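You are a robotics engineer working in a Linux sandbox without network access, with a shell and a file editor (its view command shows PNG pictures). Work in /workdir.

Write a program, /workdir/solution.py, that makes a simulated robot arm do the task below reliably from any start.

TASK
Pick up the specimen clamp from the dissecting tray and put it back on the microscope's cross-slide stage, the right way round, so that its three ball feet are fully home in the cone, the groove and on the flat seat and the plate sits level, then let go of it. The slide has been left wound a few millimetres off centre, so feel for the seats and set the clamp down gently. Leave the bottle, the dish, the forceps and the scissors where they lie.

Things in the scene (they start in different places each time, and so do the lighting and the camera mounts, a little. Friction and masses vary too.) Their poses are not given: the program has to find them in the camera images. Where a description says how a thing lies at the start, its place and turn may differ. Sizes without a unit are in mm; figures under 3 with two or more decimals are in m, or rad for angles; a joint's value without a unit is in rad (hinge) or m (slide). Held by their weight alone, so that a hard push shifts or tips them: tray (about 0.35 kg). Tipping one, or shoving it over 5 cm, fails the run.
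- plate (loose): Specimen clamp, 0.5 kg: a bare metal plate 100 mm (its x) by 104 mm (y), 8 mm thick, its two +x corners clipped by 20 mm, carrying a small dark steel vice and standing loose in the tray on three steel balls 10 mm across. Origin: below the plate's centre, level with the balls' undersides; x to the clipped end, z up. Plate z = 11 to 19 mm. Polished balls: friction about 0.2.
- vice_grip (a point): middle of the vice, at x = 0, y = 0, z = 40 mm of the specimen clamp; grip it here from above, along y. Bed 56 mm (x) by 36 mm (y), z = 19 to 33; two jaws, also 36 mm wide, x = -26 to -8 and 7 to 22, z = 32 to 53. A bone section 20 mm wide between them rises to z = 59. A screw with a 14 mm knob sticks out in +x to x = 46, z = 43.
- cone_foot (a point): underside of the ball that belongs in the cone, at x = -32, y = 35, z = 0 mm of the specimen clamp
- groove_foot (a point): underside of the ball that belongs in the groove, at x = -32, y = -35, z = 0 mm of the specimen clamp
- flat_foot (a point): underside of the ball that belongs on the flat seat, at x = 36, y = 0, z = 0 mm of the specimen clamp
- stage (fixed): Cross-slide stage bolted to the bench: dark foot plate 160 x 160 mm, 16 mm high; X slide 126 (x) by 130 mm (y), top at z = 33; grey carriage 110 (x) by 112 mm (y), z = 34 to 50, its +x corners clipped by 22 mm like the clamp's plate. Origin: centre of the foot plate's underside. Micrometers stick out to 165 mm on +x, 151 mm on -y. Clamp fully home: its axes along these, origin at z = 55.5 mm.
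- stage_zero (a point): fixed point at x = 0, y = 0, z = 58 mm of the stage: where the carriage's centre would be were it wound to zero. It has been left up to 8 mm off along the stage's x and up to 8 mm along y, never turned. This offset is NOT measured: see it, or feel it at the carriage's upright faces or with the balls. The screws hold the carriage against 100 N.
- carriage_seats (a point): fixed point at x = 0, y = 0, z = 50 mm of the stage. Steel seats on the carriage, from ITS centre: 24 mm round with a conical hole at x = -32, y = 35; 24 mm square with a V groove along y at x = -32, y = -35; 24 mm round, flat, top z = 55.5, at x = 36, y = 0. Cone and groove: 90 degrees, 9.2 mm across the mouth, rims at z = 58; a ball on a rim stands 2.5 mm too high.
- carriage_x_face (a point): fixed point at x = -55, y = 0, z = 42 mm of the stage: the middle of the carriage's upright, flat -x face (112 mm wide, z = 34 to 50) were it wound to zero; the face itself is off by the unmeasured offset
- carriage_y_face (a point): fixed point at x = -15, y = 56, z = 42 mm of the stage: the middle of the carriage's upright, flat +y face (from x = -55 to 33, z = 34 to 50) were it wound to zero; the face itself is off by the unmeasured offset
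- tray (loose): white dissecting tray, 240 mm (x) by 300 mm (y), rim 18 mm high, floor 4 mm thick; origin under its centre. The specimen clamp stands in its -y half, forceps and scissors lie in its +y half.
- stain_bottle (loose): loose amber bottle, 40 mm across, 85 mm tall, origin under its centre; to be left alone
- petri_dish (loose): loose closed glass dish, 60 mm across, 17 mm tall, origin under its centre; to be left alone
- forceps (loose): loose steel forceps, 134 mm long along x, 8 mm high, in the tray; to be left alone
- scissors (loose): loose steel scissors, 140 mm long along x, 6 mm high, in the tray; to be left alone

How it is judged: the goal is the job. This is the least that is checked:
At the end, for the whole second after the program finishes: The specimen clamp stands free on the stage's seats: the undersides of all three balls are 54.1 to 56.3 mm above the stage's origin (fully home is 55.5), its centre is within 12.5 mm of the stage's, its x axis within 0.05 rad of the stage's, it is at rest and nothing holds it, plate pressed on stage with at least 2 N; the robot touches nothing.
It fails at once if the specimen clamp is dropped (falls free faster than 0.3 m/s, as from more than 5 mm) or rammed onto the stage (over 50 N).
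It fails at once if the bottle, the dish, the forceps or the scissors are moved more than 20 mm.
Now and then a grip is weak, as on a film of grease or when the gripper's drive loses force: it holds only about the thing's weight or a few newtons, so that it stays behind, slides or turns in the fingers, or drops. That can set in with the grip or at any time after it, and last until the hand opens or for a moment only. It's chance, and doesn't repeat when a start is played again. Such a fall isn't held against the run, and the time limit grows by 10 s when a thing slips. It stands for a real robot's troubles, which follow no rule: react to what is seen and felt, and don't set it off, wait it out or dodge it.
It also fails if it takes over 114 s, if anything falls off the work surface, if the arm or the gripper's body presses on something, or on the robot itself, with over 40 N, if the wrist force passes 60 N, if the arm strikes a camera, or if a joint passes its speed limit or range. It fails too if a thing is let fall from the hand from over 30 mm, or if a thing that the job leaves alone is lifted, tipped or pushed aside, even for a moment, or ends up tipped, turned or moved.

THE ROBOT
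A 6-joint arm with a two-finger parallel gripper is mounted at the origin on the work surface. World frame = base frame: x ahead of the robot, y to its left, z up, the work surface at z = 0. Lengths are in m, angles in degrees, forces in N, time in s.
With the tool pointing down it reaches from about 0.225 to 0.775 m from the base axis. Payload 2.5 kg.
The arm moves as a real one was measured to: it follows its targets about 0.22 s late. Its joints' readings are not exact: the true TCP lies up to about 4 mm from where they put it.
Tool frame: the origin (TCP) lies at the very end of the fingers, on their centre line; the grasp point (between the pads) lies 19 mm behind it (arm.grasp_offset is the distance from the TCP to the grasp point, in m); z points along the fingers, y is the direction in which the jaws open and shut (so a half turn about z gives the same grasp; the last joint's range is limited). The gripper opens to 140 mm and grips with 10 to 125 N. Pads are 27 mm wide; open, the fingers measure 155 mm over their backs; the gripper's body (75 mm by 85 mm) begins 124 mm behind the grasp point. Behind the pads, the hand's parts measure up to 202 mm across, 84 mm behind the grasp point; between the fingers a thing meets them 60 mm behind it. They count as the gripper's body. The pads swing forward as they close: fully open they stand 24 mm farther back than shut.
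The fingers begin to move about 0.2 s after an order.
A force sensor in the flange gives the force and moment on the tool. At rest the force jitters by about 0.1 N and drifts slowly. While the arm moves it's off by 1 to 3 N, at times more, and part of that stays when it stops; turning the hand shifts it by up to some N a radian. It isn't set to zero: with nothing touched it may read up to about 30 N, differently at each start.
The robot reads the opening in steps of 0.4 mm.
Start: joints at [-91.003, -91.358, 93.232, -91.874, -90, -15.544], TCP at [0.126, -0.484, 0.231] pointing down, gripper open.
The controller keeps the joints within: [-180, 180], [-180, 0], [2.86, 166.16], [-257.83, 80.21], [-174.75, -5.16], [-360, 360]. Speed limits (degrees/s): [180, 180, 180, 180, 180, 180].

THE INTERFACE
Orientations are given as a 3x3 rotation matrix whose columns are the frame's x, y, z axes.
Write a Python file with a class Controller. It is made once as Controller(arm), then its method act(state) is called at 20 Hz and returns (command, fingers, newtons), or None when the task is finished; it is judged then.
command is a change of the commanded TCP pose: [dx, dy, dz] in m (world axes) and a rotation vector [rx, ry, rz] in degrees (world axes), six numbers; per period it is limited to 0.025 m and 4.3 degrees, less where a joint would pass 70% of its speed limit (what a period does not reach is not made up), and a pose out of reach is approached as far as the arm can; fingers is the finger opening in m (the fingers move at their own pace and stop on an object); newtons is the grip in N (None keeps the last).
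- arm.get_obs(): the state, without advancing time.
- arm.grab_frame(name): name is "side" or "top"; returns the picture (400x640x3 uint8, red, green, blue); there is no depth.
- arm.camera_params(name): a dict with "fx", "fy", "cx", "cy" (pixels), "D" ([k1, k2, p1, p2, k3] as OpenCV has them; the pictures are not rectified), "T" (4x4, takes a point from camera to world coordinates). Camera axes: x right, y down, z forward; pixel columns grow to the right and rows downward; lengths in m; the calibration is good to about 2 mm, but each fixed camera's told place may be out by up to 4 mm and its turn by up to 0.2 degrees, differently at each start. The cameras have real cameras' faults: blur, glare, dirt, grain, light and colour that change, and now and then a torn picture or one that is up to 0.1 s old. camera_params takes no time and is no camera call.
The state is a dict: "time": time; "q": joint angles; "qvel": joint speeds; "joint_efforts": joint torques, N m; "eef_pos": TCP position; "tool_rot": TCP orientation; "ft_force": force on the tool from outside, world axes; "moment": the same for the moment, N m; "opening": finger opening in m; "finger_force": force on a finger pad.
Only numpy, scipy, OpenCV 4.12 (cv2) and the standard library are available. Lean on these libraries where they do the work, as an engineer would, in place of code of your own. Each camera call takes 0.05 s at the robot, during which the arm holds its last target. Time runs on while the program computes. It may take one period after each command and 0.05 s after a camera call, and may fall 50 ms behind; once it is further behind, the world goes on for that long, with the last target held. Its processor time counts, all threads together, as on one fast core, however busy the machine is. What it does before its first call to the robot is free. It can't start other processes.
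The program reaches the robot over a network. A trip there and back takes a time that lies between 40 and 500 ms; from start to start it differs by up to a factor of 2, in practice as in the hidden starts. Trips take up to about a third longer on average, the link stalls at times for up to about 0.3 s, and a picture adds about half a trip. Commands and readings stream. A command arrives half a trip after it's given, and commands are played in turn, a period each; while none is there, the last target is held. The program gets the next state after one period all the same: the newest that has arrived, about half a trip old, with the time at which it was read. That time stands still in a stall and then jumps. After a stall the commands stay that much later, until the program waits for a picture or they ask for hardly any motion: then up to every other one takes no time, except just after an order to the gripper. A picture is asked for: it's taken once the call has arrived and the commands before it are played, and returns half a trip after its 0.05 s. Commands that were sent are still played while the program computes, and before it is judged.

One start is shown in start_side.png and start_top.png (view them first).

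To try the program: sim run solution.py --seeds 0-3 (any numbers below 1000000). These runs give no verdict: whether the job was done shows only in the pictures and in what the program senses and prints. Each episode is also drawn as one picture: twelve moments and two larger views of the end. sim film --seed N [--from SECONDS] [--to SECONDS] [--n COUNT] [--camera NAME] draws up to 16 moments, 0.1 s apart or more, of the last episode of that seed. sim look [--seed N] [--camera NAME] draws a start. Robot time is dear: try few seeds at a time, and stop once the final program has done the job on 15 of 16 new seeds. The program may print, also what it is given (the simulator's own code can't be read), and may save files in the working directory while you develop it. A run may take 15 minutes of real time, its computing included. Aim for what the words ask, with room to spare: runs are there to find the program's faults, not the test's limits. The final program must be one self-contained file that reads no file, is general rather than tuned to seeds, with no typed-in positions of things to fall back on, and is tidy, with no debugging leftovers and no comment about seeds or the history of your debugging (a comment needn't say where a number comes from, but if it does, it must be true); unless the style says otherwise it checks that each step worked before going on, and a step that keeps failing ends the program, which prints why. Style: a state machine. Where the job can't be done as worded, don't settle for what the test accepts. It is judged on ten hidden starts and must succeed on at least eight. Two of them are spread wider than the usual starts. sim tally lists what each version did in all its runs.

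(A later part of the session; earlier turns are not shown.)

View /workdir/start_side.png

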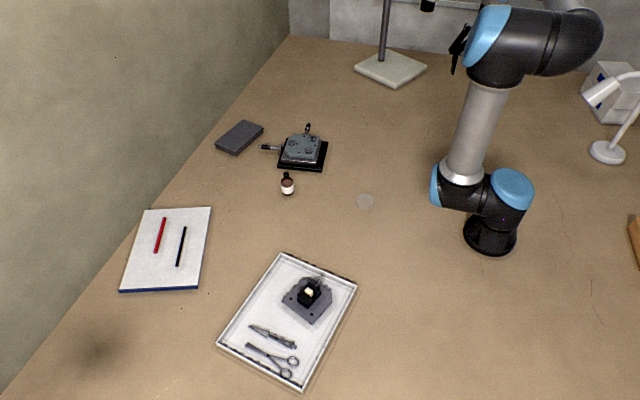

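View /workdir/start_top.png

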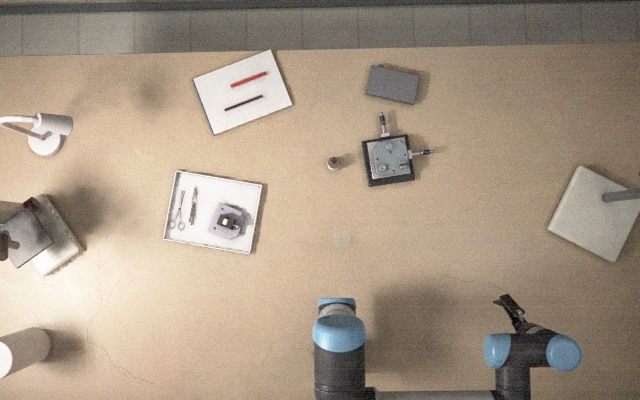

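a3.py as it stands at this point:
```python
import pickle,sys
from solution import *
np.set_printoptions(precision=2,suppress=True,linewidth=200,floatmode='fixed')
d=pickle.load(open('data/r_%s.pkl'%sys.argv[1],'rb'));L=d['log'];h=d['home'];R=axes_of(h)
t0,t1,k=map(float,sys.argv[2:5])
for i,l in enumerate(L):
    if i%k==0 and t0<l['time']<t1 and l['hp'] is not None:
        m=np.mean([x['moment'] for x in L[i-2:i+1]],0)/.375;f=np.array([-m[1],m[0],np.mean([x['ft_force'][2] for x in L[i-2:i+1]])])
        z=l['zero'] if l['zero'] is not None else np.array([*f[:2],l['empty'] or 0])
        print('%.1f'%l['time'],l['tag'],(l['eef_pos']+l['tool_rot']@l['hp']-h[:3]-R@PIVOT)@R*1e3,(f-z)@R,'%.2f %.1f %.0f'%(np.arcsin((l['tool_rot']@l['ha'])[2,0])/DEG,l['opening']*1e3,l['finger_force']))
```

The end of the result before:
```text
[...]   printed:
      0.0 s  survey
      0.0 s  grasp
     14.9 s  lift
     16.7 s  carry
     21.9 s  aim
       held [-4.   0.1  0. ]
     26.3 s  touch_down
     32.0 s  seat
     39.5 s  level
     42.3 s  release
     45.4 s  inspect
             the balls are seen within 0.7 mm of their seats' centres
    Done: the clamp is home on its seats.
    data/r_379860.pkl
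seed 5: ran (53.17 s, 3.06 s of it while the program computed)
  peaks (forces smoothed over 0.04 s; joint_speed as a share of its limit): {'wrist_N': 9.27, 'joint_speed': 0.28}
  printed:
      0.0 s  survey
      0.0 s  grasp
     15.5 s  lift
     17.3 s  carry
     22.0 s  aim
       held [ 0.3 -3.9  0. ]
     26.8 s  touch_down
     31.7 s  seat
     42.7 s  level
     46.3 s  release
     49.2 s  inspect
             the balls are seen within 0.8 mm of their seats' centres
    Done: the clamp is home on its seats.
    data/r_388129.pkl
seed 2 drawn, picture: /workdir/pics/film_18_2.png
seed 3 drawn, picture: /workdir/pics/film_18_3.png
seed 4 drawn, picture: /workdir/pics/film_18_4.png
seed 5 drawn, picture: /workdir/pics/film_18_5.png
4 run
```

```bash
cd /workdir; python3 a3.py 402153 14.5 18 4;  python3 a3.py 402153 24 66 6; python3 a3.py 402153 79 104 8
```

```bash
cd /workdir; python3 a3.py 388890 31 59 6; echo;  python3 a3.py 388129 31 47 6;echo;  python3 a3.py 379860 31 44 6
```

```text
14.6 grasp/wait [127.61 301.39 -51.50] [ 0.00  0.00 -0.21] -0.00 74.9 0
14.8 grasp/wait [127.62 301.38 -51.50] [0.00 0.00 0.02] -0.00 74.9 0
15.0 grasp/wait [127.62 301.37 -51.50] [ 0.00  0.00 -0.13] 0.00 74.9 0
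15.2 grasp/wait [127.61 301.38 -51.51] [ 0.00  0.00 -0.08] -0.00 56.7 0
15.4 grasp/wait [128.16 301.34 -51.00] [0.00 0.00 5.64] 0.04 32.3 80
15.6 lift/move [128.17 301.34 -51.00] [0.00 0.00 3.20] 0.04 32.3 80
15.8 lift/move [128.17 301.34 -51.01] [0.00 0.00 3.22] 0.04 32.3 80
16.0 lift/move [128.16 301.33 -51.01] [0.00 0.00 3.03] 0.04 32.3 80
16.2 lift/move [128.12 301.34 -50.95] [0.00 0.00 2.20] 0.04 32.3 80
16.4 lift/move [127.33 301.39 -50.49] [ 0.00  0.00 -3.02] -0.02 31.9 79
16.6 lift/wait [127.11 301.43 -48.58] [ 0.00  0.00 -6.07] -0.05 31.9 79
16.8 lift/wait [127.13 301.44 -45.99] [ 0.00  0.00 -6.49] -0.04 31.9 79
17.0 lift/wait [127.15 301.43 -44.53] [ 0.00  0.00 -6.71] -0.04 31.9 79
17.2 lift/wait [127.13 301.42 -44.20] [ 0.00  0.00 -6.39] -0.04 31.9 79
17.4 lift/wait [127.12 301.42 -44.13] [ 0.00  0.00 -6.59] -0.04 31.9 79
17.6 carry/move [127.12 301.43 -44.93] [ 0.00  0.00 -6.50] -0.05 31.9 79
17.8 carry/move [127.12 301.43 -44.93] [ 0.00  0.00 -6.45] -0.05 31.9 79
18.0 carry/move [127.03 301.44 -44.65] [ 0.00  0.00 -6.41] -0.05 31.9 79
24.0 aim/wait [-0.36  0.25 28.97] [ 0.00  0.00 -5.51] -0.07 31.9 79
24.4 aim/move_clamp [-2.82  3.56 28.98] [0.01 0.03 0.05] -0.07 31.9 79
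24.6 aim/move_clamp [-2.82  3.56 28.98] [-0.00 -0.01 -0.00] -0.07 31.9 79
24.9 aim/move_clamp [-2.71  3.45 28.31] [-0.00  0.00 -0.20] -0.00 31.9 79
25.2 aim/move_clamp [-2.37  2.97 25.20] [-0.05  0.03 -0.21] 0.29 31.9 79
25.6 aim/move_clamp [-1.70  2.06 19.29] [-0.14  0.01 -0.04] 0.84 31.9 79
25.9 touch_down/wait [-1.08  1.20 13.68] [-0.24  0.01 -0.10] 1.36 31.9 79
26.2 touch_down/wait [-0.58  0.51  9.16] [-0.33 -0.00 -0.38] 1.78 31.9 79
26.5 touch_down/wait [-0.42  0.30  7.77] [-0.34  0.02 -0.34] 1.91 31.9 79
26.8 touch_down/wait [-0.40  0.27  7.63] [-0.37  0.01 -0.14] 1.93 31.9 79
27.1 touch_down [-0.39  0.27  7.63] [-0.00 -0.01 -0.22] 1.93 31.9 79
27.4 touch_down [-0.40  0.26  7.63] [-0.01  0.03  0.05] 1.93 31.9 79
27.7 touch_down [-0.39  0.27  7.47] [-0.01  0.03 -0.33] 1.93 31.9 79
27.9 touch_down [-0.39  0.27  7.06] [ 0.00  0.01 -0.18] 1.93 31.9 79
28.3 touch_down [-0.39  0.27  6.59] [-0.00 -0.01  0.03] 1.93 31.9 79
28.6 touch_down [-0.39  0.27  6.15] [-0.00 -0.01 -0.09] 1.93 31.9 79
28.9 touch_down [-0.39  0.26  5.69] [-0.01 -0.01 -0.11] 1.93 31.9 79
29.2 touch_down [-0.39  0.27  5.24] [ 0.02  0.00 -0.20] 1.93 31.9 79
29.4 touch_down [-0.39  0.27  4.82] [-0.00 -0.00  0.07] 1.93 31.9 79
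29.8 touch_down [-0.40  0.27  4.34] [ 0.03 -0.01 -0.02] 1.93 31.9 79
30.1 touch_down [-0.39  0.27  3.90] [ 0.01 -0.00  0.05] 1.93 31.9 79
30.4 touch_down [-0.39  0.26  3.44] [ 0.02 -0.02  0.24] 1.93 31.9 79
30.6 touch_down [-0.39  0.26  3.03] [-0.00 -0.00  0.05] 1.93 31.9 79
30.9 touch_down [-0.32  0.23  2.70] [-0.24  0.28  1.85] 1.94 31.9 79
31.2 touch_down/wait [-0.24  0.20  2.45] [-0.96  0.98  5.07] 1.96 32.3 80
31.5 touch_down/wait [-0.15  0.19  2.25] [-1.75  1.68  8.13] 1.98 32.3 80
31.9 seat [-0.15  0.17  2.23] [-1.88  1.77  8.52] 1.98 32.3 80
32.1 seat [-0.14  0.18  2.23] [-1.89  1.79  8.45] 1.98 32.3 80
32.5 seat [-0.16  0.19  2.24] [-1.77  1.66  8.36] 1.98 32.3 80
32.8 seat [-0.20  0.23  2.28] [-1.34  1.30  8.01] 1.99 32.3 80
33.1 seat [-0.24  0.27  2.30] [-0.85  1.01  7.45] 2.00 32.3 80
33.4 seat [-0.29  0.31  2.33] [-0.43  0.68  7.28] 2.00 32.3 80
33.7 seat/caught [-0.30  0.34  2.36] [-0.14  0.47  6.87] 2.01 32.3 80
34.0 seat/caught [-0.28  0.36  2.36] [-0.12  0.31  6.83] 2.01 32.3 80
34.3 seat/caught [0.02 0.81 2.35] [-0.99 -0.62  6.95] 1.99 32.3 80
34.5 seat/caught [-0.38  1.58  2.39] [ 0.65 -0.25  6.47] 2.02 32.3 80
34.8 seat/caught [-1.33  1.38  2.35] [0.86 1.31 6.20] 2.02 32.3 80
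35.1 seat/caught [-1.73  0.28  2.30] [-0.51  2.17  7.00] 2.00 32.3 80
35.5 seat/caught [-0.92 -0.71  2.27] [-1.71  1.68  7.58] 1.98 32.3 80
35.8 seat/caught [ 0.34 -0.70  2.30] [-1.89  0.44  7.22] 1.98 32.3 80
36.1 seat/caught [0.99 0.31 2.37] [-0.45 -0.68  6.90] 2.00 32.3 80
36.4 seat/caught [0.43 1.46 2.39] [ 0.62 -0.36  6.00] 2.02 32.3 80
36.6 seat/caught [-0.50  1.39  2.36] [0.82 0.86 6.41] 2.02 32.3 80
37.0 seat/caught [-0.57  0.76  2.28] [-1.06  2.13  7.31] 1.99 32.3 80
37.3 seat/caught [-0.51  0.63  2.28] [-1.40  1.98  7.47] 1.98 32.3 80
37.6 seek_seats [-0.50  0.62  2.27] [-1.39  1.93  7.45] 1.98 32.3 80
37.9 seek_seats [-0.47  0.65  2.28] [-1.45  1.92  7.29] 1.98 32.3 80
38.2 seek_seats [-0.58  0.89  2.38] [-0.51 -0.39  6.32] 2.01 32.3 80
38.4 seek_seats [-1.43  0.86  2.36] [0.90 1.08 6.42] 2.03 32.3 80
38.8 seek_seats [-1.84 -0.35  2.30] [-0.62  2.12  7.24] 2.00 32.3 80
39.0 seek_seats [-1.15 -1.42  2.25] [-1.52  1.40  7.11] 1.98 32.3 80
39.4 seek_seats [ 0.22 -1.87  2.23] [-1.79  0.22  6.43] 1.97 32.3 80
39.6 seek_seats [ 1.53 -1.40  2.29] [-1.50 -0.42  7.17] 1.98 32.3 80
40.0 seek_seats [ 2.47 -0.16  2.35] [-0.77 -0.59  7.03] 2.00 32.3 80
40.2 seek_seats [2.65 1.17 2.37] [ 0.03 -0.69  6.51] 2.01 32.3 80
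40.5 seek_seats [2.11 2.60 2.37] [ 0.51 -0.50  6.41] 2.02 32.3 80
40.8 seek_seats [1.09 3.54 2.37] [ 0.65 -0.30  6.39] 2.02 32.3 80
41.2 seek_seats [-0.48  4.12  2.36] [0.80 0.19 6.54] 2.03 32.3 80
41.5 seek_seats [-1.91  3.99  2.36] [0.92 0.74 6.72] 2.03 32.3 80
41.8 seek_seats [-3.17  3.36  2.34] [0.82 1.21 6.91] 2.03 32.3 80
42.1 seek_seats [-4.18  2.33  2.32] [0.37 1.90 7.47] 2.02 32.3 80
42.4 seek_seats [-4.77  1.04  2.28] [-0.32  2.23  7.43] 2.01 32.3 80
42.6 seek_seats [-4.91 -0.49  2.24] [-0.95  1.97  7.56] 1.99 32.3 80
42.9 seek_seats [-4.65 -1.96  2.16] [-1.33  0.94  6.09] 1.98 32.3 80
43.2 seek_seats [-4.01 -3.20  2.02] [-1.16 -0.31  4.12] 1.96 32.3 79
43.6 seek_seats/move_clamp [-2.67 -4.22  1.85] [-0.61 -0.69  1.93] 1.94 32.3 79
43.9 seek_seats/move_clamp [-1.38 -4.63  1.75] [-0.22 -0.46  0.72] 1.94 31.9 79
44.2 seek_seats/wait [-0.79 -4.69  1.73] [ 0.05 -0.64  0.43] 1.94 32.3 79
44.5 seek_seats/wait [-2.92 -4.12  1.88] [ 0.14 -1.25  1.73] 1.96 32.3 79
44.8 seek_seats/wait [-3.52 -3.97  1.89] [-0.03 -1.30  1.85] 1.96 32.3 79
45.0 seat [-3.56 -3.95  1.89] [-0.06 -1.33  1.84] 1.96 32.3 79
45.3 seat [-3.57 -3.95  1.90] [-0.09 -1.31  1.75] 1.96 32.3 79
45.7 seat [-3.55 -3.98  1.85] [-0.10 -1.17  2.17] 1.96 32.3 79
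46.0 seat [-3.54 -4.02  1.75] [-0.25 -0.98  2.53] 1.96 32.3 79
46.3 seat [-3.56 -4.12  1.63] [-0.48 -1.04  2.80] 1.96 32.3 79
46.5 seat [-3.58 -4.20  1.53] [-0.61 -1.21  2.95] 1.96 32.3 79
46.9 seat [-3.59 -4.30  1.40] [-0.70 -1.44  3.24] 1.96 32.3 79
47.2 seat [-3.61 -4.38  1.31] [-0.68 -1.60  3.28] 1.96 32.3 79
47.4 seat [-3.65 -4.46  1.21] [-0.70 -1.74  3.22] 1.96 32.3 79
47.8 seat [-3.68 -4.56  1.11] [-0.66 -1.84  3.34] 1.96 32.3 79
48.0 seat [-3.70 -4.64  1.02] [-0.63 -1.87  3.40] 1.96 32.3 79
48.3 seat [-3.72 -4.72  0.92] [-0.52 -1.95  3.30] 1.97 32.3 79
48.7 seat [-3.75 -4.84  0.81] [-0.44 -1.98  3.14] 1.97 32.3 79
48.9 seat [-3.77 -4.93  0.71] [-0.39 -2.11  3.04] 1.97 32.3 79
49.3 seat [-3.80 -5.02  0.60] [-0.44 -2.01  3.13] 1.97 32.3 79
49.6 seat [-3.82 -5.12  0.50] [-0.41 -2.05  3.39] 1.97 32.3 79
49.9 seat [-3.84 -5.24  0.40] [-0.43 -2.20  3.25] 1.97 32.3 79
50.2 seat [-3.87 -5.35  0.29] [-0.48 -2.30  3.18] 1.97 32.3 79
50.5 seat [-3.91 -5.46  0.18] [-0.45 -2.40  3.03] 1.96 32.3 79
50.8 seat [-3.93 -5.58  0.07] [-0.45 -2.50  2.93] 1.96 32.3 79
51.1 seat [-3.95 -5.69 -0.04] [-0.41 -2.53  2.96] 1.96 32.3 79
51.4 seat [-3.98 -5.80 -0.16] [-0.39 -2.56  2.60] 1.96 32.3 79
51.7 seat [-4.02 -5.91 -0.28] [-0.39 -2.57  2.21] 1.96 32.3 79
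52.0 seat [-4.04 -6.02 -0.43] [-0.36 -2.59  2.18] 1.96 32.3 79
52.3 seat [-4.08 -6.12 -0.56] [-0.32 -2.51  1.87] 1.95 32.3 79
52.6 seat [-4.10 -6.22 -0.71] [-0.31 -2.44  1.54] 1.95 32.3 79
52.9 seat [-4.13 -6.32 -0.85] [-0.30 -2.37  1.38] 1.95 32.3 79
53.1 seat/caught [-4.15 -6.41 -1.01] [-0.24 -2.30  1.07] 1.95 32.3 79
53.5 seat/caught [-4.15 -6.50 -1.17] [-0.29 -2.22  1.12] 1.95 32.3 79
53.7 seat/caught [-3.85 -6.29 -1.23] [-0.97 -3.24  0.70] 1.93 32.3 79
54.1 seat/caught [-4.16 -5.92 -1.00] [ 0.21 -5.86  1.23] 1.97 32.3 79
54.4 seat/caught [-5.20 -6.10 -1.02] [ 0.33 -3.92  2.02] 1.97 32.3 79
54.7 seat/caught [-5.52 -6.78 -1.32] [-0.05 -1.14  0.82] 1.94 31.9 79
55.0 seat/caught [-4.65 -7.37 -1.42] [-0.01 -0.00 -0.10] 1.93 31.9 79
55.3 seat/caught [-3.37 -7.17 -1.42] [ 0.01 -0.02 -0.29] 1.93 31.9 79
55.5 seat/caught [-2.87 -6.55 -1.31] [-0.27 -2.41 -0.23] 1.93 31.9 79
55.9 seat/caught [-3.30 -5.98 -0.98] [ 0.70 -5.59  1.47] 1.98 31.9 79
56.2 seat/caught [-4.29 -6.12 -0.99] [ 0.31 -4.45  1.95] 1.98 31.9 79
56.4 seat/caught [-4.34 -6.46 -1.21] [-0.55 -2.44  0.88] 1.94 31.9 79
56.8 seat/caught [-4.27 -6.52 -1.26] [-0.65 -2.24  0.69] 1.93 31.9 79
57.1 seek_seats/move_clamp [-4.26 -6.51 -1.26] [-0.64 -2.26  0.64] 1.93 31.9 79
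57.4 seek_seats/wait [-4.26 -6.52 -1.26] [-0.64 -2.24  0.54] 1.93 31.9 79
57.7 seek_seats/wait [-4.27 -6.55 -1.26] [-0.41 -2.19  0.47] 1.94 31.9 79
57.9 seek_seats/wait [-4.53 -6.60 -1.27] [ 0.21 -1.93  0.21] 1.95 31.9 79
58.2 seek_seats/wait [-4.59 -6.60 -1.28] [ 0.20 -1.84  0.43] 1.95 31.9 79
58.5 seat [-4.59 -6.60 -1.28] [ 0.17 -1.86  0.37] 1.95 31.9 79
58.9 seat [-4.59 -6.60 -1.28] [ 0.21 -1.83  0.26] 1.95 31.9 79
59.1 seat [-4.60 -6.63 -1.36] [-0.03 -1.73  0.48] 1.94 31.9 79
59.5 seat [-4.62 -6.72 -1.57] [-0.17 -1.64  0.49] 1.94 31.9 79
59.8 seat [-4.62 -6.78 -1.75] [-0.16 -1.58  0.60] 1.94 31.9 79
60.0 seat [-4.62 -6.84 -1.91] [-0.10 -1.47  0.70] 1.94 31.9 79
60.4 seat [-4.63 -6.90 -2.10] [-0.08 -1.36  0.33] 1.94 31.9 79
60.6 seat [-4.63 -6.95 -2.26] [-0.06 -1.27  0.23] 1.94 31.9 79
61.0 seat [-4.65 -7.00 -2.46] [-0.03 -1.13  0.64] 1.94 31.9 79
61.2 seat [-4.65 -7.03 -2.61] [-0.03 -1.05  0.22] 1.94 31.9 79
61.5 seat [-4.65 -7.07 -2.80] [-0.03 -0.89  0.39] 1.94 31.9 79
61.9 seat [-4.66 -7.10 -3.00] [-0.01 -0.79  0.19] 1.93 31.9 79
62.2 seat [-4.66 -7.13 -3.18] [ 0.01 -0.66  0.20] 1.93 31.9 79
62.5 seat [-4.67 -7.15 -3.37] [-0.04 -0.57  0.17] 1.93 31.9 79
62.7 seat [-4.67 -7.17 -3.53] [ 0.02 -0.44  0.24] 1.93 31.9 79
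63.1 seat [-4.67 -7.19 -3.73] [ 0.01 -0.40  0.07] 1.93 31.9 79
63.4 seat [-4.67 -7.21 -3.91] [-0.00 -0.33  0.01] 1.93 31.9 79
63.6 put_down [-4.67 -7.21 -4.08] [ 0.01 -0.29  0.01] 1.93 31.9 79
63.9 put_down [-4.67 -7.22 -4.22] [ 0.02 -0.23  0.06] 1.93 31.9 79
64.3 put_down [-4.67 -7.23 -4.58] [ 0.00 -0.19  0.15] 1.93 31.9 79
64.6 put_down [-4.67 -7.23 -5.12] [-0.01 -0.17  0.28] 1.93 31.9 79
64.8 put_down [-4.56 -7.27 -5.46] [-0.62  0.48  3.40] 1.95 31.9 80
65.2 release/withdraw [-4.44 -7.31 -5.79] [-1.75  1.57  7.93] 1.98 31.9 80
65.4 release/withdraw [-4.32 -7.34 -6.03] [-2.79  2.57 12.26] 2.00 31.9 80
65.8 release/withdraw [-4.41 -7.35 -5.80] [-1.61  1.10  7.48] 1.99 34.7 32
79.3 grasp/move [ -5.88 -15.41  35.16] [0.34 0.05 5.92] 0.05 74.9 0
79.8 grasp/move [ -5.87 -15.54  25.27] [0.33 0.02 5.96] 0.05 74.9 0
80.2 grasp/move [ -5.87 -15.69  13.67] [0.31 0.04 5.81] 0.04 74.9 0
80.6 grasp/wait [ -5.88 -15.81   3.93] [0.31 0.06 5.82] 0.04 74.9 0
81.0 grasp/wait [ -5.88 -15.85   0.11] [0.29 0.07 5.53] 0.04 74.9 0
81.4 grasp/wait [ -5.87 -15.86  -0.15] [0.28 0.06 5.52] 0.04 74.9 0
81.8 grasp/wait [ -5.86 -15.86  -0.15] [0.31 0.02 5.32] 0.05 74.9 0
82.2 grasp/wait [ -5.48 -16.32   0.44] [-1.07  2.20 13.72] 0.11 31.5 79
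82.6 lift/move [ -5.46 -16.37   0.44] [ 0.53 -1.34 10.92] 0.12 31.5 79
83.0 lift/move [ -5.46 -16.37   0.44] [ 0.52 -1.32 10.89] 0.12 31.5 79
83.4 lift/wait [ -6.23 -15.63   1.42] [ 0.58 -0.47  1.89] -0.02 31.5 79
83.8 lift/wait [ -6.23 -15.59   5.83] [ 0.28  0.12 -0.77] -0.02 31.5 79
84.2 lift/wait [ -6.24 -15.58   7.25] [ 0.29  0.10 -0.84] -0.02 31.5 79
84.6 carry/move_clamp [ -6.24 -15.60   7.31] [ 0.28  0.12 -0.58] -0.02 31.5 79
85.0 carry/arrive [ -5.69 -13.94   9.46] [ 0.21 -0.01 -0.92] -0.04 31.5 79
85.3 carry/arrive [-1.85 -4.09 23.10] [ 0.33  0.08 -0.56] -0.05 31.5 79
88.1 aim/wait [-0.38  0.26 28.96] [ 0.29 -0.04 -0.68] -0.07 31.5 79
88.5 aim/move_clamp [-1.68 -1.21 28.96] [ 0.02  0.04 -0.22] -0.07 31.5 79
88.8 aim/move_clamp [-1.68 -1.22 28.97] [-0.01  0.01 -0.02] -0.07 31.5 79
89.3 aim/move_clamp [-1.57 -1.11 27.19] [-0.00 -0.00  0.04] 0.08 31.5 79
89.7 aim/move_clamp [-1.24 -0.74 21.01] [-0.09  0.03  1.06] 0.59 31.5 79
90.1 aim/move_clamp [-0.86 -0.26 13.58] [-0.24  0.01  0.69] 1.21 31.5 79
90.4 touch_down/wait [-0.48 -0.16  7.89] [-3.18  0.34  9.43] 1.74 31.5 79
90.9 touch_down/wait [ 0.11 -0.30  6.91] [-8.73  3.49 28.35] 2.05 31.5 81
91.3 touch_down/move [ 1.12 -7.59  1.91] [-5.28 -0.01 10.56] 1.94 31.5 79
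91.7 touch_down/move_clamp [ 1.06 -7.58  1.99] [-4.75 -0.48  8.87] 1.93 31.5 79
92.1 touch_down/move_clamp [ 1.19 -7.14  7.15] [-0.39 -0.01  0.23] 1.93 31.5 79
92.5 touch_down/wait [ 0.94 -5.89 10.18] [-0.36 -0.01 -0.10] 1.93 31.5 79
92.9 touch_down/wait [-0.14 -1.01  6.07] [-0.38  0.04  0.20] 1.93 31.5 79
93.2 touch_down/wait [-0.41  0.20  5.01] [-0.34 -0.02  0.44] 1.93 31.5 79
93.7 touch_down [-0.42  0.27  4.95] [ 0.02 -0.00  0.11] 1.93 31.5 79
94.1 touch_down [-0.41  0.27  4.95] [ 0.01 -0.01 -0.05] 1.93 31.5 79
94.5 touch_down [-0.42  0.27  4.61] [ 0.03 -0.01 -0.00] 1.93 31.5 79
94.8 touch_down [-0.42  0.26  4.06] [0.01 0.01 0.14] 1.93 31.5 79
95.3 touch_down [-0.42  0.27  3.40] [ 0.02 -0.01  0.28] 1.93 31.5 79
95.7 touch_down [-0.42  0.27  2.79] [0.05 0.01 0.02] 1.93 31.5 79
96.1 touch_down [-0.44  0.24  2.22] [-0.26 -0.03  0.59] 1.93 31.5 79
96.5 touch_down/wait [-0.36  0.13  1.87] [-1.23  0.15  3.84] 1.94 31.5 79
96.9 touch_down/wait [-0.30 -0.01  1.60] [-2.18  0.23  7.45] 1.96 31.5 79
97.3 seat [-0.30 -0.03  1.58] [-2.32  0.16  7.69] 1.96 31.5 79
97.7 seat [-0.32 -0.04  1.58] [-2.24  0.13  7.56] 1.97 31.5 79
98.1 seat [-0.40 -0.08  1.61] [-1.71 -0.19  7.31] 1.97 31.5 79
98.5 seat [-0.48 -0.09  1.63] [-1.20 -0.40  7.07] 1.98 31.5 79
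98.9 seat/caught [-0.57 -0.10  1.62] [-0.89 -0.54  6.59] 1.99 31.5 79
99.3 seat/caught [-0.62 -0.13  1.60] [-0.79 -0.59  6.44] 1.99 31.5 79
99.7 seat/caught [-0.41  0.23  1.60] [-2.24 -2.65  6.65] 1.96 31.5 79
100.1 seat/caught [-1.21  0.88  1.76] [ 1.14 -0.69  6.79] 2.04 31.5 79
100.5 seat/caught [-1.88 -0.58  1.53] [ 0.13 -0.05  5.53] 1.99 31.5 79
100.9 seat/caught [-0.96 -1.36  1.23] [-1.77 -0.56  3.04] 1.92 31.5 79
101.3 seat/caught [-0.02 -0.78  1.38] [-5.26 -2.51  5.72] 1.89 31.5 79
101.7 seat/caught [-0.11  0.61  1.72] [-2.52 -2.81  7.51] 1.98 31.5 79
102.1 seat/caught [-0.82  0.47  1.65] [-0.04  0.30  6.59] 2.01 31.5 79
102.5 seat/caught [-0.76  0.00  1.54] [-1.37  0.20  6.40] 1.97 31.5 79
102.9 seek_seats [-0.75 -0.01  1.54] [-1.45  0.22  6.18] 1.97 31.5 79
103.3 seek_seats [-0.68  0.09  1.52] [-1.77  0.11  6.39] 1.96 31.5 79
103.7 seek_seats [-1.18  0.35  1.69] [ 0.73 -1.76  5.58] 2.02 31.5 79
```

```text
31.2 touch_down [-0.37  0.08  6.21] [-0.04  0.02  0.26] 1.93 32.3 79
31.4 touch_down [-0.36  0.09  5.79] [-0.03  0.02  0.33] 1.94 32.3 79
31.8 touch_down [-0.37  0.08  5.25] [-0.03 -0.01  0.35] 1.94 32.3 79
32.1 touch_down [-0.36  0.08  4.74] [-0.04 -0.02  0.10] 1.94 32.3 79
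32.4 touch_down [-0.36  0.09  4.32] [-0.03 -0.01  0.02] 1.94 32.3 79
32.7 touch_down [-0.37  0.09  3.86] [-0.06 -0.03  0.07] 1.94 32.3 79
33.0 touch_down [-0.37  0.09  3.43] [-0.03 -0.01  0.09] 1.94 32.3 79
33.3 touch_down [-0.37  0.09  2.95] [-0.05 -0.01  0.11] 1.93 32.3 79
33.6 touch_down [-0.30  0.10  2.54] [-0.04  0.14  0.92] 1.95 32.3 79
33.8 touch_down/wait [-0.20  0.10  2.29] [-0.24  0.44  2.95] 1.97 32.3 79
34.1 touch_down/wait [-0.05  0.13  2.00] [-0.45  0.82  5.02] 1.99 32.3 79
34.5 seat [-0.01  0.14  1.96] [-0.49  1.09  5.67] 2.00 32.3 79
34.8 seat [-0.02  0.15  1.98] [-0.41  1.06  5.24] 2.00 32.3 79
35.0 seat [-0.02  0.15  1.97] [-0.42  1.04  5.40] 2.00 32.3 79
35.3 seat [-0.03  0.18  1.96] [-0.39  1.03  5.40] 2.00 32.3 79
35.7 seat [-0.02  0.22  1.92] [-0.39  1.04  5.73] 2.00 32.3 79
35.9 seat [-0.01  0.25  1.91] [-0.35  1.00  5.97] 2.01 32.3 79
36.2 seat [0.01 0.30 1.87] [-0.21  1.00  5.83] 2.01 32.3 79
36.6 seat [0.02 0.35 1.85] [-0.09  0.99  6.32] 2.02 32.3 79
36.8 seat [0.02 0.39 1.83] [0.02 1.03 6.44] 2.02 32.3 79
37.2 seat/caught [0.03 0.45 1.80] [0.14 1.06 6.40] 2.03 32.3 79
37.5 seat/caught [0.05 0.50 1.78] [0.22 1.11 6.37] 2.03 32.3 79
37.6 seat/caught [0.05 0.53 1.77] [0.24 1.12 6.40] 2.03 32.3 79
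38.1 seat/caught [0.26 1.31 1.62] [0.69 1.24 4.67] 2.01 32.3 79
38.4 seat/caught [-0.15  1.82  1.60] [1.78 1.10 3.30] 2.02 32.3 79
38.6 seat/caught [-0.83  1.54  1.77] [2.98 2.38 4.61] 2.07 32.3 79
39.0 seat/caught [-1.04  0.40  1.83] [1.38 3.63 7.00] 2.06 32.3 79
39.3 seat/caught [-0.30 -0.47  1.75] [-1.16  3.41  7.84] 2.01 32.3 79
39.6 seat/caught [ 0.85 -0.29  1.72] [-1.65  2.00  7.26] 2.00 32.3 79
39.8 seat/caught [1.26 0.66 1.62] [-0.19  1.55  4.85] 2.00 32.3 79
40.2 seat/caught [0.44 1.88 1.45] [1.07 1.12 1.74] 1.99 32.3 79
40.5 seat/caught [-0.34  1.78  1.61] [2.33 1.86 2.59] 2.03 32.3 79
40.8 seat/caught [-0.23  1.08  1.63] [0.88 3.35 4.61] 2.02 32.3 79
41.1 seek_seats [-0.10  0.97  1.60] [0.28 3.44 4.36] 2.01 32.3 79
41.3 seek_seats/move_clamp [-0.08  0.96  1.60] [0.26 3.43 4.60] 2.01 32.3 79
41.7 seek_seats/wait [-0.07  1.02  1.59] [0.19 3.39 4.44] 2.01 32.3 79
42.0 seek_seats/wait [-0.01  1.14  1.60] [0.01 2.61 4.76] 2.00 32.3 79
42.3 seek_seats/wait [-0.04  1.21  1.61] [0.28 1.80 4.60] 2.01 32.3 79
42.6 seat [-0.04  1.21  1.62] [0.33 1.72 4.89] 2.01 32.3 79
42.9 seat [-0.03  1.22  1.63] [0.33 1.75 4.68] 2.01 32.3 79
43.2 seat [-0.04  1.22  1.62] [0.30 1.75 4.70] 2.01 32.3 79
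43.5 seat [-0.01  1.24  1.59] [0.28 1.57 4.65] 2.01 32.3 79
43.8 seat [0.04 1.34 1.53] [0.43 1.57 4.95] 2.02 32.3 79
44.1 seat [0.09 1.42 1.49] [0.60 1.57 4.94] 2.02 32.3 79
44.3 seat [0.11 1.46 1.46] [0.71 1.62 5.03] 2.03 32.3 79
44.7 seat [0.17 1.58 1.38] [0.86 1.66 5.12] 2.03 32.3 79
45.0 seat [0.21 1.66 1.33] [0.93 1.75 5.21] 2.03 32.3 79
45.2 seat [0.25 1.74 1.27] [1.05 1.78 5.07] 2.03 32.3 79
45.5 seat [0.30 1.80 1.23] [1.12 1.85 5.14] 2.03 32.3 79
45.9 seat [0.36 1.92 1.17] [1.18 1.85 4.92] 2.04 32.3 79
46.2 seat [0.40 2.01 1.09] [1.26 1.87 4.84] 2.03 32.3 79
46.4 seat [0.46 2.09 1.05] [1.34 1.90 4.70] 2.04 32.3 79
46.8 seat [0.53 2.19 0.97] [1.41 1.88 4.68] 2.04 32.3 79
47.1 seat [0.58 2.28 0.90] [1.41 1.80 4.42] 2.03 32.3 79
47.4 seat [0.64 2.36 0.83] [1.47 1.82 4.38] 2.03 32.3 79
47.7 seat [0.71 2.45 0.75] [1.47 1.77 4.40] 2.03 32.3 79
47.9 seat [0.77 2.52 0.69] [1.50 1.73 4.34] 2.03 32.3 79
48.3 seat [0.84 2.62 0.60] [1.55 1.73 4.16] 2.03 32.3 79
48.6 seat [0.92 2.70 0.52] [1.54 1.67 4.32] 2.03 32.3 79
48.9 seat [0.98 2.78 0.44] [1.57 1.62 4.26] 2.03 32.3 79
49.2 seat [1.06 2.85 0.36] [1.57 1.58 4.12] 2.03 32.3 79
49.5 seat [1.14 2.93 0.28] [1.52 1.52 4.00] 2.03 32.3 79
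49.7 seat [1.19 2.98 0.22] [1.45 1.41 4.07] 2.03 32.3 79
50.1 seat [1.27 3.04 0.13] [1.37 1.30 4.39] 2.03 32.3 79
50.3 seat [1.33 3.07 0.07] [1.13 1.14 4.84] 2.03 32.3 79
50.7 seat/caught [1.40 3.10 0.01] [0.84 0.93 5.11] 2.03 32.3 79
51.0 seat/caught [ 1.46  3.13 -0.05] [0.51 0.70 5.70] 2.03 32.3 79
51.2 seat/caught [ 1.56  3.19 -0.10] [-0.06  0.32  5.97] 2.02 32.3 79
51.6 seat/caught [ 1.57  3.54 -0.05] [-0.10 -2.90  6.27] 2.03 32.3 79
51.9 seat/caught [1.11 3.43 0.18] [ 3.63 -3.49  5.50] 2.11 32.3 79
52.2 seat/caught [0.88 3.04 0.22] [5.45 0.49 5.43] 2.14 32.3 79
52.5 seat/caught [1.17 2.61 0.03] [3.13 4.67 6.04] 2.08 32.3 79
52.8 seat/caught [ 1.70  2.64 -0.23] [-1.34  5.32  6.86] 1.99 32.3 79
53.1 seat/caught [ 2.12  3.07 -0.36] [-4.79  1.56  7.48] 1.92 32.3 79
53.4 seat/caught [ 1.97  3.55 -0.22] [-3.75 -2.90  6.79] 1.96 32.3 79
53.7 seat/caught [1.51 3.58 0.03] [ 0.78 -4.59  5.77] 2.05 32.3 79
54.0 seat/caught [1.33 3.25 0.06] [ 2.53 -1.09  5.34] 2.08 32.3 79
54.2 seat/caught [ 1.48  3.17 -0.06] [0.94 0.49 5.74] 2.04 32.3 79
54.6 level [ 1.51  3.16 -0.08] [0.45 0.69 6.10] 2.03 32.3 79
54.9 level [ 1.52  3.17 -0.08] [0.43 0.66 5.92] 2.03 32.3 79
55.2 level [ 1.49  3.17 -0.08] [0.40 0.64 5.96] 2.00 32.3 79
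55.5 level [ 1.46  3.19 -0.12] [0.23 0.78 6.00] 1.78 32.3 79
55.8 level [ 1.45  3.18 -0.13] [0.23 0.69 5.62] 1.50 32.3 79
56.0 level [ 1.43  3.18 -0.16] [0.29 0.63 5.40] 1.21 32.3 79
56.4 level [ 1.41  3.17 -0.17] [0.35 0.55 5.04] 0.87 32.3 79
56.7 level [ 1.39  3.17 -0.19] [0.38 0.48 5.02] 0.57 32.3 79
57.0 level [ 1.38  3.16 -0.20] [0.22 0.45 4.76] 0.28 32.3 79
57.3 level [ 1.33  3.16 -0.12] [-0.87  0.52  6.58] -0.02 32.3 80
57.6 level/move_clamp [ 1.30  3.13 -0.00] [-2.08  0.53  9.09] -0.32 32.3 80
57.9 release/withdraw [1.38 3.11 0.16] [-2.78  0.51 11.25] -0.60 32.3 80
58.2 release/withdraw [1.51 3.05 0.23] [-2.40  0.43 11.88] -0.65 32.3 80
58.5 release/withdraw [1.49 3.08 0.04] [-0.47  0.13  7.96] -0.21 32.3 80
58.8 release/withdraw [ 1.32  3.11 -0.24] [ 0.19 -0.01  4.64] -0.12 74.9 0

31.2 touch_down/wait [-0.22 -0.04  1.50] [-0.17 -0.79  2.97] 1.96 32.3 79
31.5 touch_down/wait [-0.11 -0.25  1.23] [-0.17 -1.53  4.45] 1.98 32.3 79
31.8 seat [-0.10 -0.28  1.22] [-0.14 -1.76  4.69] 1.99 32.3 79
32.1 seat [-0.11 -0.28  1.22] [-0.14 -1.78  4.67] 1.99 32.3 79
32.4 seat [-0.10 -0.29  1.22] [-0.14 -1.75  4.68] 1.99 32.3 79
32.7 seat [-0.10 -0.36  1.17] [-0.10 -1.71  4.83] 1.99 32.3 79
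33.0 seat [-0.10 -0.46  1.10] [-0.04 -1.75  4.71] 1.99 32.3 79
33.3 seat [-0.10 -0.54  1.05] [ 0.04 -1.84  4.68] 1.99 32.3 79
33.6 seat [-0.10 -0.64  0.98] [ 0.06 -1.91  4.70] 1.99 32.3 79
33.9 seat [-0.10 -0.72  0.91] [ 0.09 -1.97  4.53] 1.99 32.3 79
34.2 seat [-0.10 -0.81  0.85] [ 0.12 -1.97  4.62] 1.99 32.3 79
34.5 seat [-0.09 -0.93  0.77] [ 0.12 -2.01  4.38] 1.99 32.3 79
34.8 seat [-0.09 -1.03  0.70] [ 0.13 -2.04  4.46] 1.99 32.3 79
35.1 seat [-0.08 -1.12  0.63] [ 0.17 -2.07  4.43] 1.99 32.3 79
35.4 seat [-0.08 -1.22  0.55] [ 0.17 -2.10  4.31] 1.99 32.3 79
35.7 seat [-0.07 -1.32  0.48] [ 0.18 -2.11  4.08] 1.99 32.3 79
36.0 seat [-0.07 -1.41  0.40] [ 0.18 -2.10  4.30] 1.99 32.3 79
36.3 seat [-0.06 -1.51  0.33] [ 0.07 -2.02  4.48] 1.99 32.3 79
36.6 seat [-0.07 -1.59  0.26] [-0.03 -1.96  4.52] 1.99 32.3 79
36.9 seat [-0.07 -1.69  0.18] [-0.25 -1.83  4.64] 1.99 32.3 79
37.2 seat [-0.07 -1.76  0.13] [-0.40 -1.64  5.11] 1.99 32.3 79
37.5 seat [-0.07 -1.83  0.07] [-0.48 -1.53  5.45] 1.99 32.3 79
37.8 seat [-0.07 -1.89  0.03] [-0.62 -1.31  5.53] 1.99 32.3 79
38.1 seat [-0.07 -1.97 -0.02] [-0.63 -1.04  6.08] 1.99 32.3 79
38.4 seat [-0.08 -2.01 -0.05] [-0.66 -0.76  6.42] 2.00 32.3 79
38.7 seat [-0.08 -2.05 -0.07] [-0.63 -0.52  6.93] 2.00 32.3 79
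39.0 seat/caught [-0.08 -2.08 -0.09] [-0.57 -0.27  7.04] 2.00 32.3 79
39.3 seat/caught [-0.07 -2.06 -0.10] [-0.61 -0.15  7.51] 2.00 32.3 79
39.6 seat/caught [ 0.04 -1.85 -0.10] [-1.88 -1.86  7.56] 1.98 32.3 79
39.9 seat/caught [-0.27 -1.62  0.09] [ 1.29 -4.80  5.63] 2.05 32.3 79
40.2 seat/caught [-0.68 -1.83  0.16] [ 4.66 -2.24  5.50] 2.11 32.3 79
40.5 seat/caught [-0.67 -2.38  0.02] [4.52 1.44 6.55] 2.10 32.3 79
40.8 seat/caught [-0.17 -2.61 -0.18] [0.34 4.93 9.06] 2.02 32.3 80
41.1 seat/caught [ 0.29 -2.50 -0.29] [-5.23  4.20 11.27] 1.93 32.3 80
41.4 seat/caught [ 0.45 -2.08 -0.25] [-7.09  0.07 10.79] 1.89 32.3 80
41.7 seat/caught [ 0.16 -1.66 -0.05] [-3.25 -4.67  7.43] 1.97 32.3 79
42.0 seat/caught [-0.23 -1.72  0.07] [ 1.63 -3.81  5.88] 2.05 32.3 79
42.3 seat/caught [-0.16 -2.05 -0.08] [ 0.59 -0.63  7.10] 2.02 32.3 79
42.6 seat/caught [-0.10 -2.08 -0.10] [-0.41 -0.12  7.41] 2.01 32.3 79
42.9 level [-0.10 -2.08 -0.11] [-0.48 -0.11  7.29] 2.01 32.3 79
43.2 level [-0.10 -2.09 -0.10] [-0.53 -0.11  7.43] 2.01 32.3 79
43.5 level [-0.13 -2.05 -0.12] [-0.59 -0.01  7.26] 1.91 32.3 79
43.8 level [-0.14 -2.05 -0.13] [-0.73  0.07  7.25] 1.63 32.3 79
44.1 level [-0.14 -2.06 -0.12] [-0.71 -0.00  7.29] 1.35 32.3 79
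44.4 level [-0.15 -2.07 -0.13] [-0.70 -0.08  7.37] 1.02 32.3 79
44.7 level [-0.15 -2.08 -0.12] [-0.73 -0.14  7.39] 0.72 32.3 79
45.0 level [-0.16 -2.08 -0.12] [-0.81 -0.16  7.07] 0.43 32.3 79
45.3 level [-0.17 -2.09 -0.12] [-0.79 -0.16  7.57] 0.12 32.3 79
45.6 level [-0.18 -2.09 -0.12] [-0.90 -0.20  7.41] -0.19 32.3 79
45.9 level/move_clamp [-0.22 -2.10 -0.05] [-1.66  0.11  8.80] -0.47 32.3 80
46.2 level/move_clamp [-0.25 -2.13  0.06] [-2.65  0.45 10.62] -0.76 32.3 80
46.5 release/withdraw [-0.19 -2.18  0.22] [-3.28  0.67 12.84] -1.05 32.3 80
46.8 release/withdraw [-0.14 -2.21  0.12] [-2.24  0.03 10.95] -0.76 32.3 80

31.1 touch_down [-0.43  0.01  0.62] [-0.62 -0.41  0.63] 1.92 32.3 79
31.4 touch_down/wait [-0.44 -0.11  0.32] [-1.71 -0.85  2.93] 1.93 32.3 79
31.7 touch_down/wait [-0.43 -0.22  0.03] [-2.92 -1.09  5.51] 1.94 32.3 79
32.0 touch_down/wait [-0.41 -0.25 -0.06] [-3.66 -1.08  6.95] 1.94 32.3 79
32.3 seat [-0.41 -0.26 -0.06] [-3.70 -1.07  6.92] 1.94 32.3 79
32.6 seat [-0.41 -0.26 -0.06] [-3.69 -1.10  6.98] 1.95 32.3 79
32.9 seat [-0.57 -0.33 -0.12] [-3.18 -1.30  6.30] 1.95 32.3 79
33.2 seat [-0.67 -0.37 -0.13] [-2.60 -1.31  5.64] 1.95 32.3 79
33.5 seat [-0.76 -0.39 -0.15] [-1.94 -1.19  5.31] 1.96 32.3 79
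33.8 seat [-0.82 -0.42 -0.15] [-1.37 -1.00  5.12] 1.98 32.3 79
34.1 seat [-0.87 -0.45 -0.17] [-1.06 -0.86  5.21] 1.98 32.3 79
34.4 seat [-0.89 -0.47 -0.18] [-0.69 -0.60  5.57] 1.99 32.3 79
34.7 seat [-0.91 -0.49 -0.20] [-0.54 -0.35  5.98] 2.00 32.3 79
35.0 seat [-0.93 -0.50 -0.22] [-0.46 -0.13  6.15] 2.01 32.3 79
35.3 seat [-0.94 -0.51 -0.24] [-0.43 -0.02  6.55] 2.01 32.3 79
35.6 seat [-0.94 -0.51 -0.25] [-0.43  0.03  6.80] 2.02 32.3 79
35.9 seat/caught [-0.94 -0.52 -0.26] [-0.40  0.09  6.84] 2.02 32.3 79
36.2 seat/caught [-0.92 -0.48 -0.27] [-0.48  0.08  7.12] 2.02 32.3 79
36.5 seat/caught [-0.87 -0.22 -0.24] [-1.39 -2.37  7.41] 2.01 32.3 79
36.8 seat/caught [-1.25 -0.20 -0.12] [ 2.48 -4.25  5.51] 2.08 32.3 79
37.1 seat/caught [-1.63 -0.56 -0.08] [ 5.30 -0.24  4.82] 2.12 32.3 79
37.3 seat/caught [-1.56 -0.79 -0.12] [4.20 2.65 5.69] 2.11 32.3 79
37.7 seat/caught [-0.88 -0.95 -0.39] [-1.69  5.37  7.79] 1.99 32.3 80
38.0 seat/caught [-0.53 -0.76 -0.45] [-5.43  4.11  9.29] 1.93 32.3 80
38.3 seat/caught [-0.40 -0.38 -0.40] [-7.14 -0.44 10.06] 1.91 32.3 80
38.6 seat/caught [-0.71 -0.09 -0.24] [-3.83 -4.15  8.51] 1.98 32.3 79
38.9 seat/caught [-1.16 -0.26 -0.14] [ 1.59 -3.95  5.73] 2.06 32.3 79
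39.2 seat/caught [-1.05 -0.48 -0.24] [ 0.83 -0.28  6.39] 2.04 32.3 79
39.5 seat/caught [-0.98 -0.51 -0.26] [-0.46  0.21  7.02] 2.02 32.3 79
39.8 level [-0.98 -0.50 -0.28] [-0.55  0.26  6.92] 2.02 32.3 79
40.1 level [-0.98 -0.51 -0.27] [-0.59  0.29  7.01] 2.02 32.3 79
40.4 level [-1.01 -0.46 -0.28] [-0.83  0.43  6.99] 1.84 32.3 79
40.7 level [-1.01 -0.47 -0.27] [-0.84  0.45  7.42] 1.59 32.3 79
41.0 level [-1.00 -0.47 -0.26] [-0.86  0.47  7.52] 1.32 32.3 79
41.3 level [-1.00 -0.46 -0.25] [-0.87  0.47  7.74] 1.02 32.3 79
41.6 level [-0.99 -0.48 -0.23] [-0.92  0.47  7.54] 0.72 32.3 79
41.9 level/move_clamp [-1.00 -0.48 -0.23] [-0.91  0.41  8.15] 0.43 32.3 79
42.2 level/move_clamp [-1.00 -0.49 -0.18] [-1.34  0.42  8.92] 0.15 32.3 79
42.5 release/withdraw [-1.03 -0.50 -0.08] [-2.26  0.46 10.44] -0.14 32.3 80
42.8 release/withdraw [-0.96 -0.54 -0.17] [-1.00  0.19  8.68] 0.22 32.3 80
43.1 release/withdraw [-1.09 -0.47 -0.47] [-0.07 -0.13  4.82] 0.45 54.4 0
43.4 release/withdraw [-1.06 -0.46 -0.47] [ 0.40 -0.06  4.61] 0.47 74.9 0
43.7 release/withdraw [-1.06 -0.46 -0.47] [ 0.38 -0.02  4.68] 0.48 74.9 0
```

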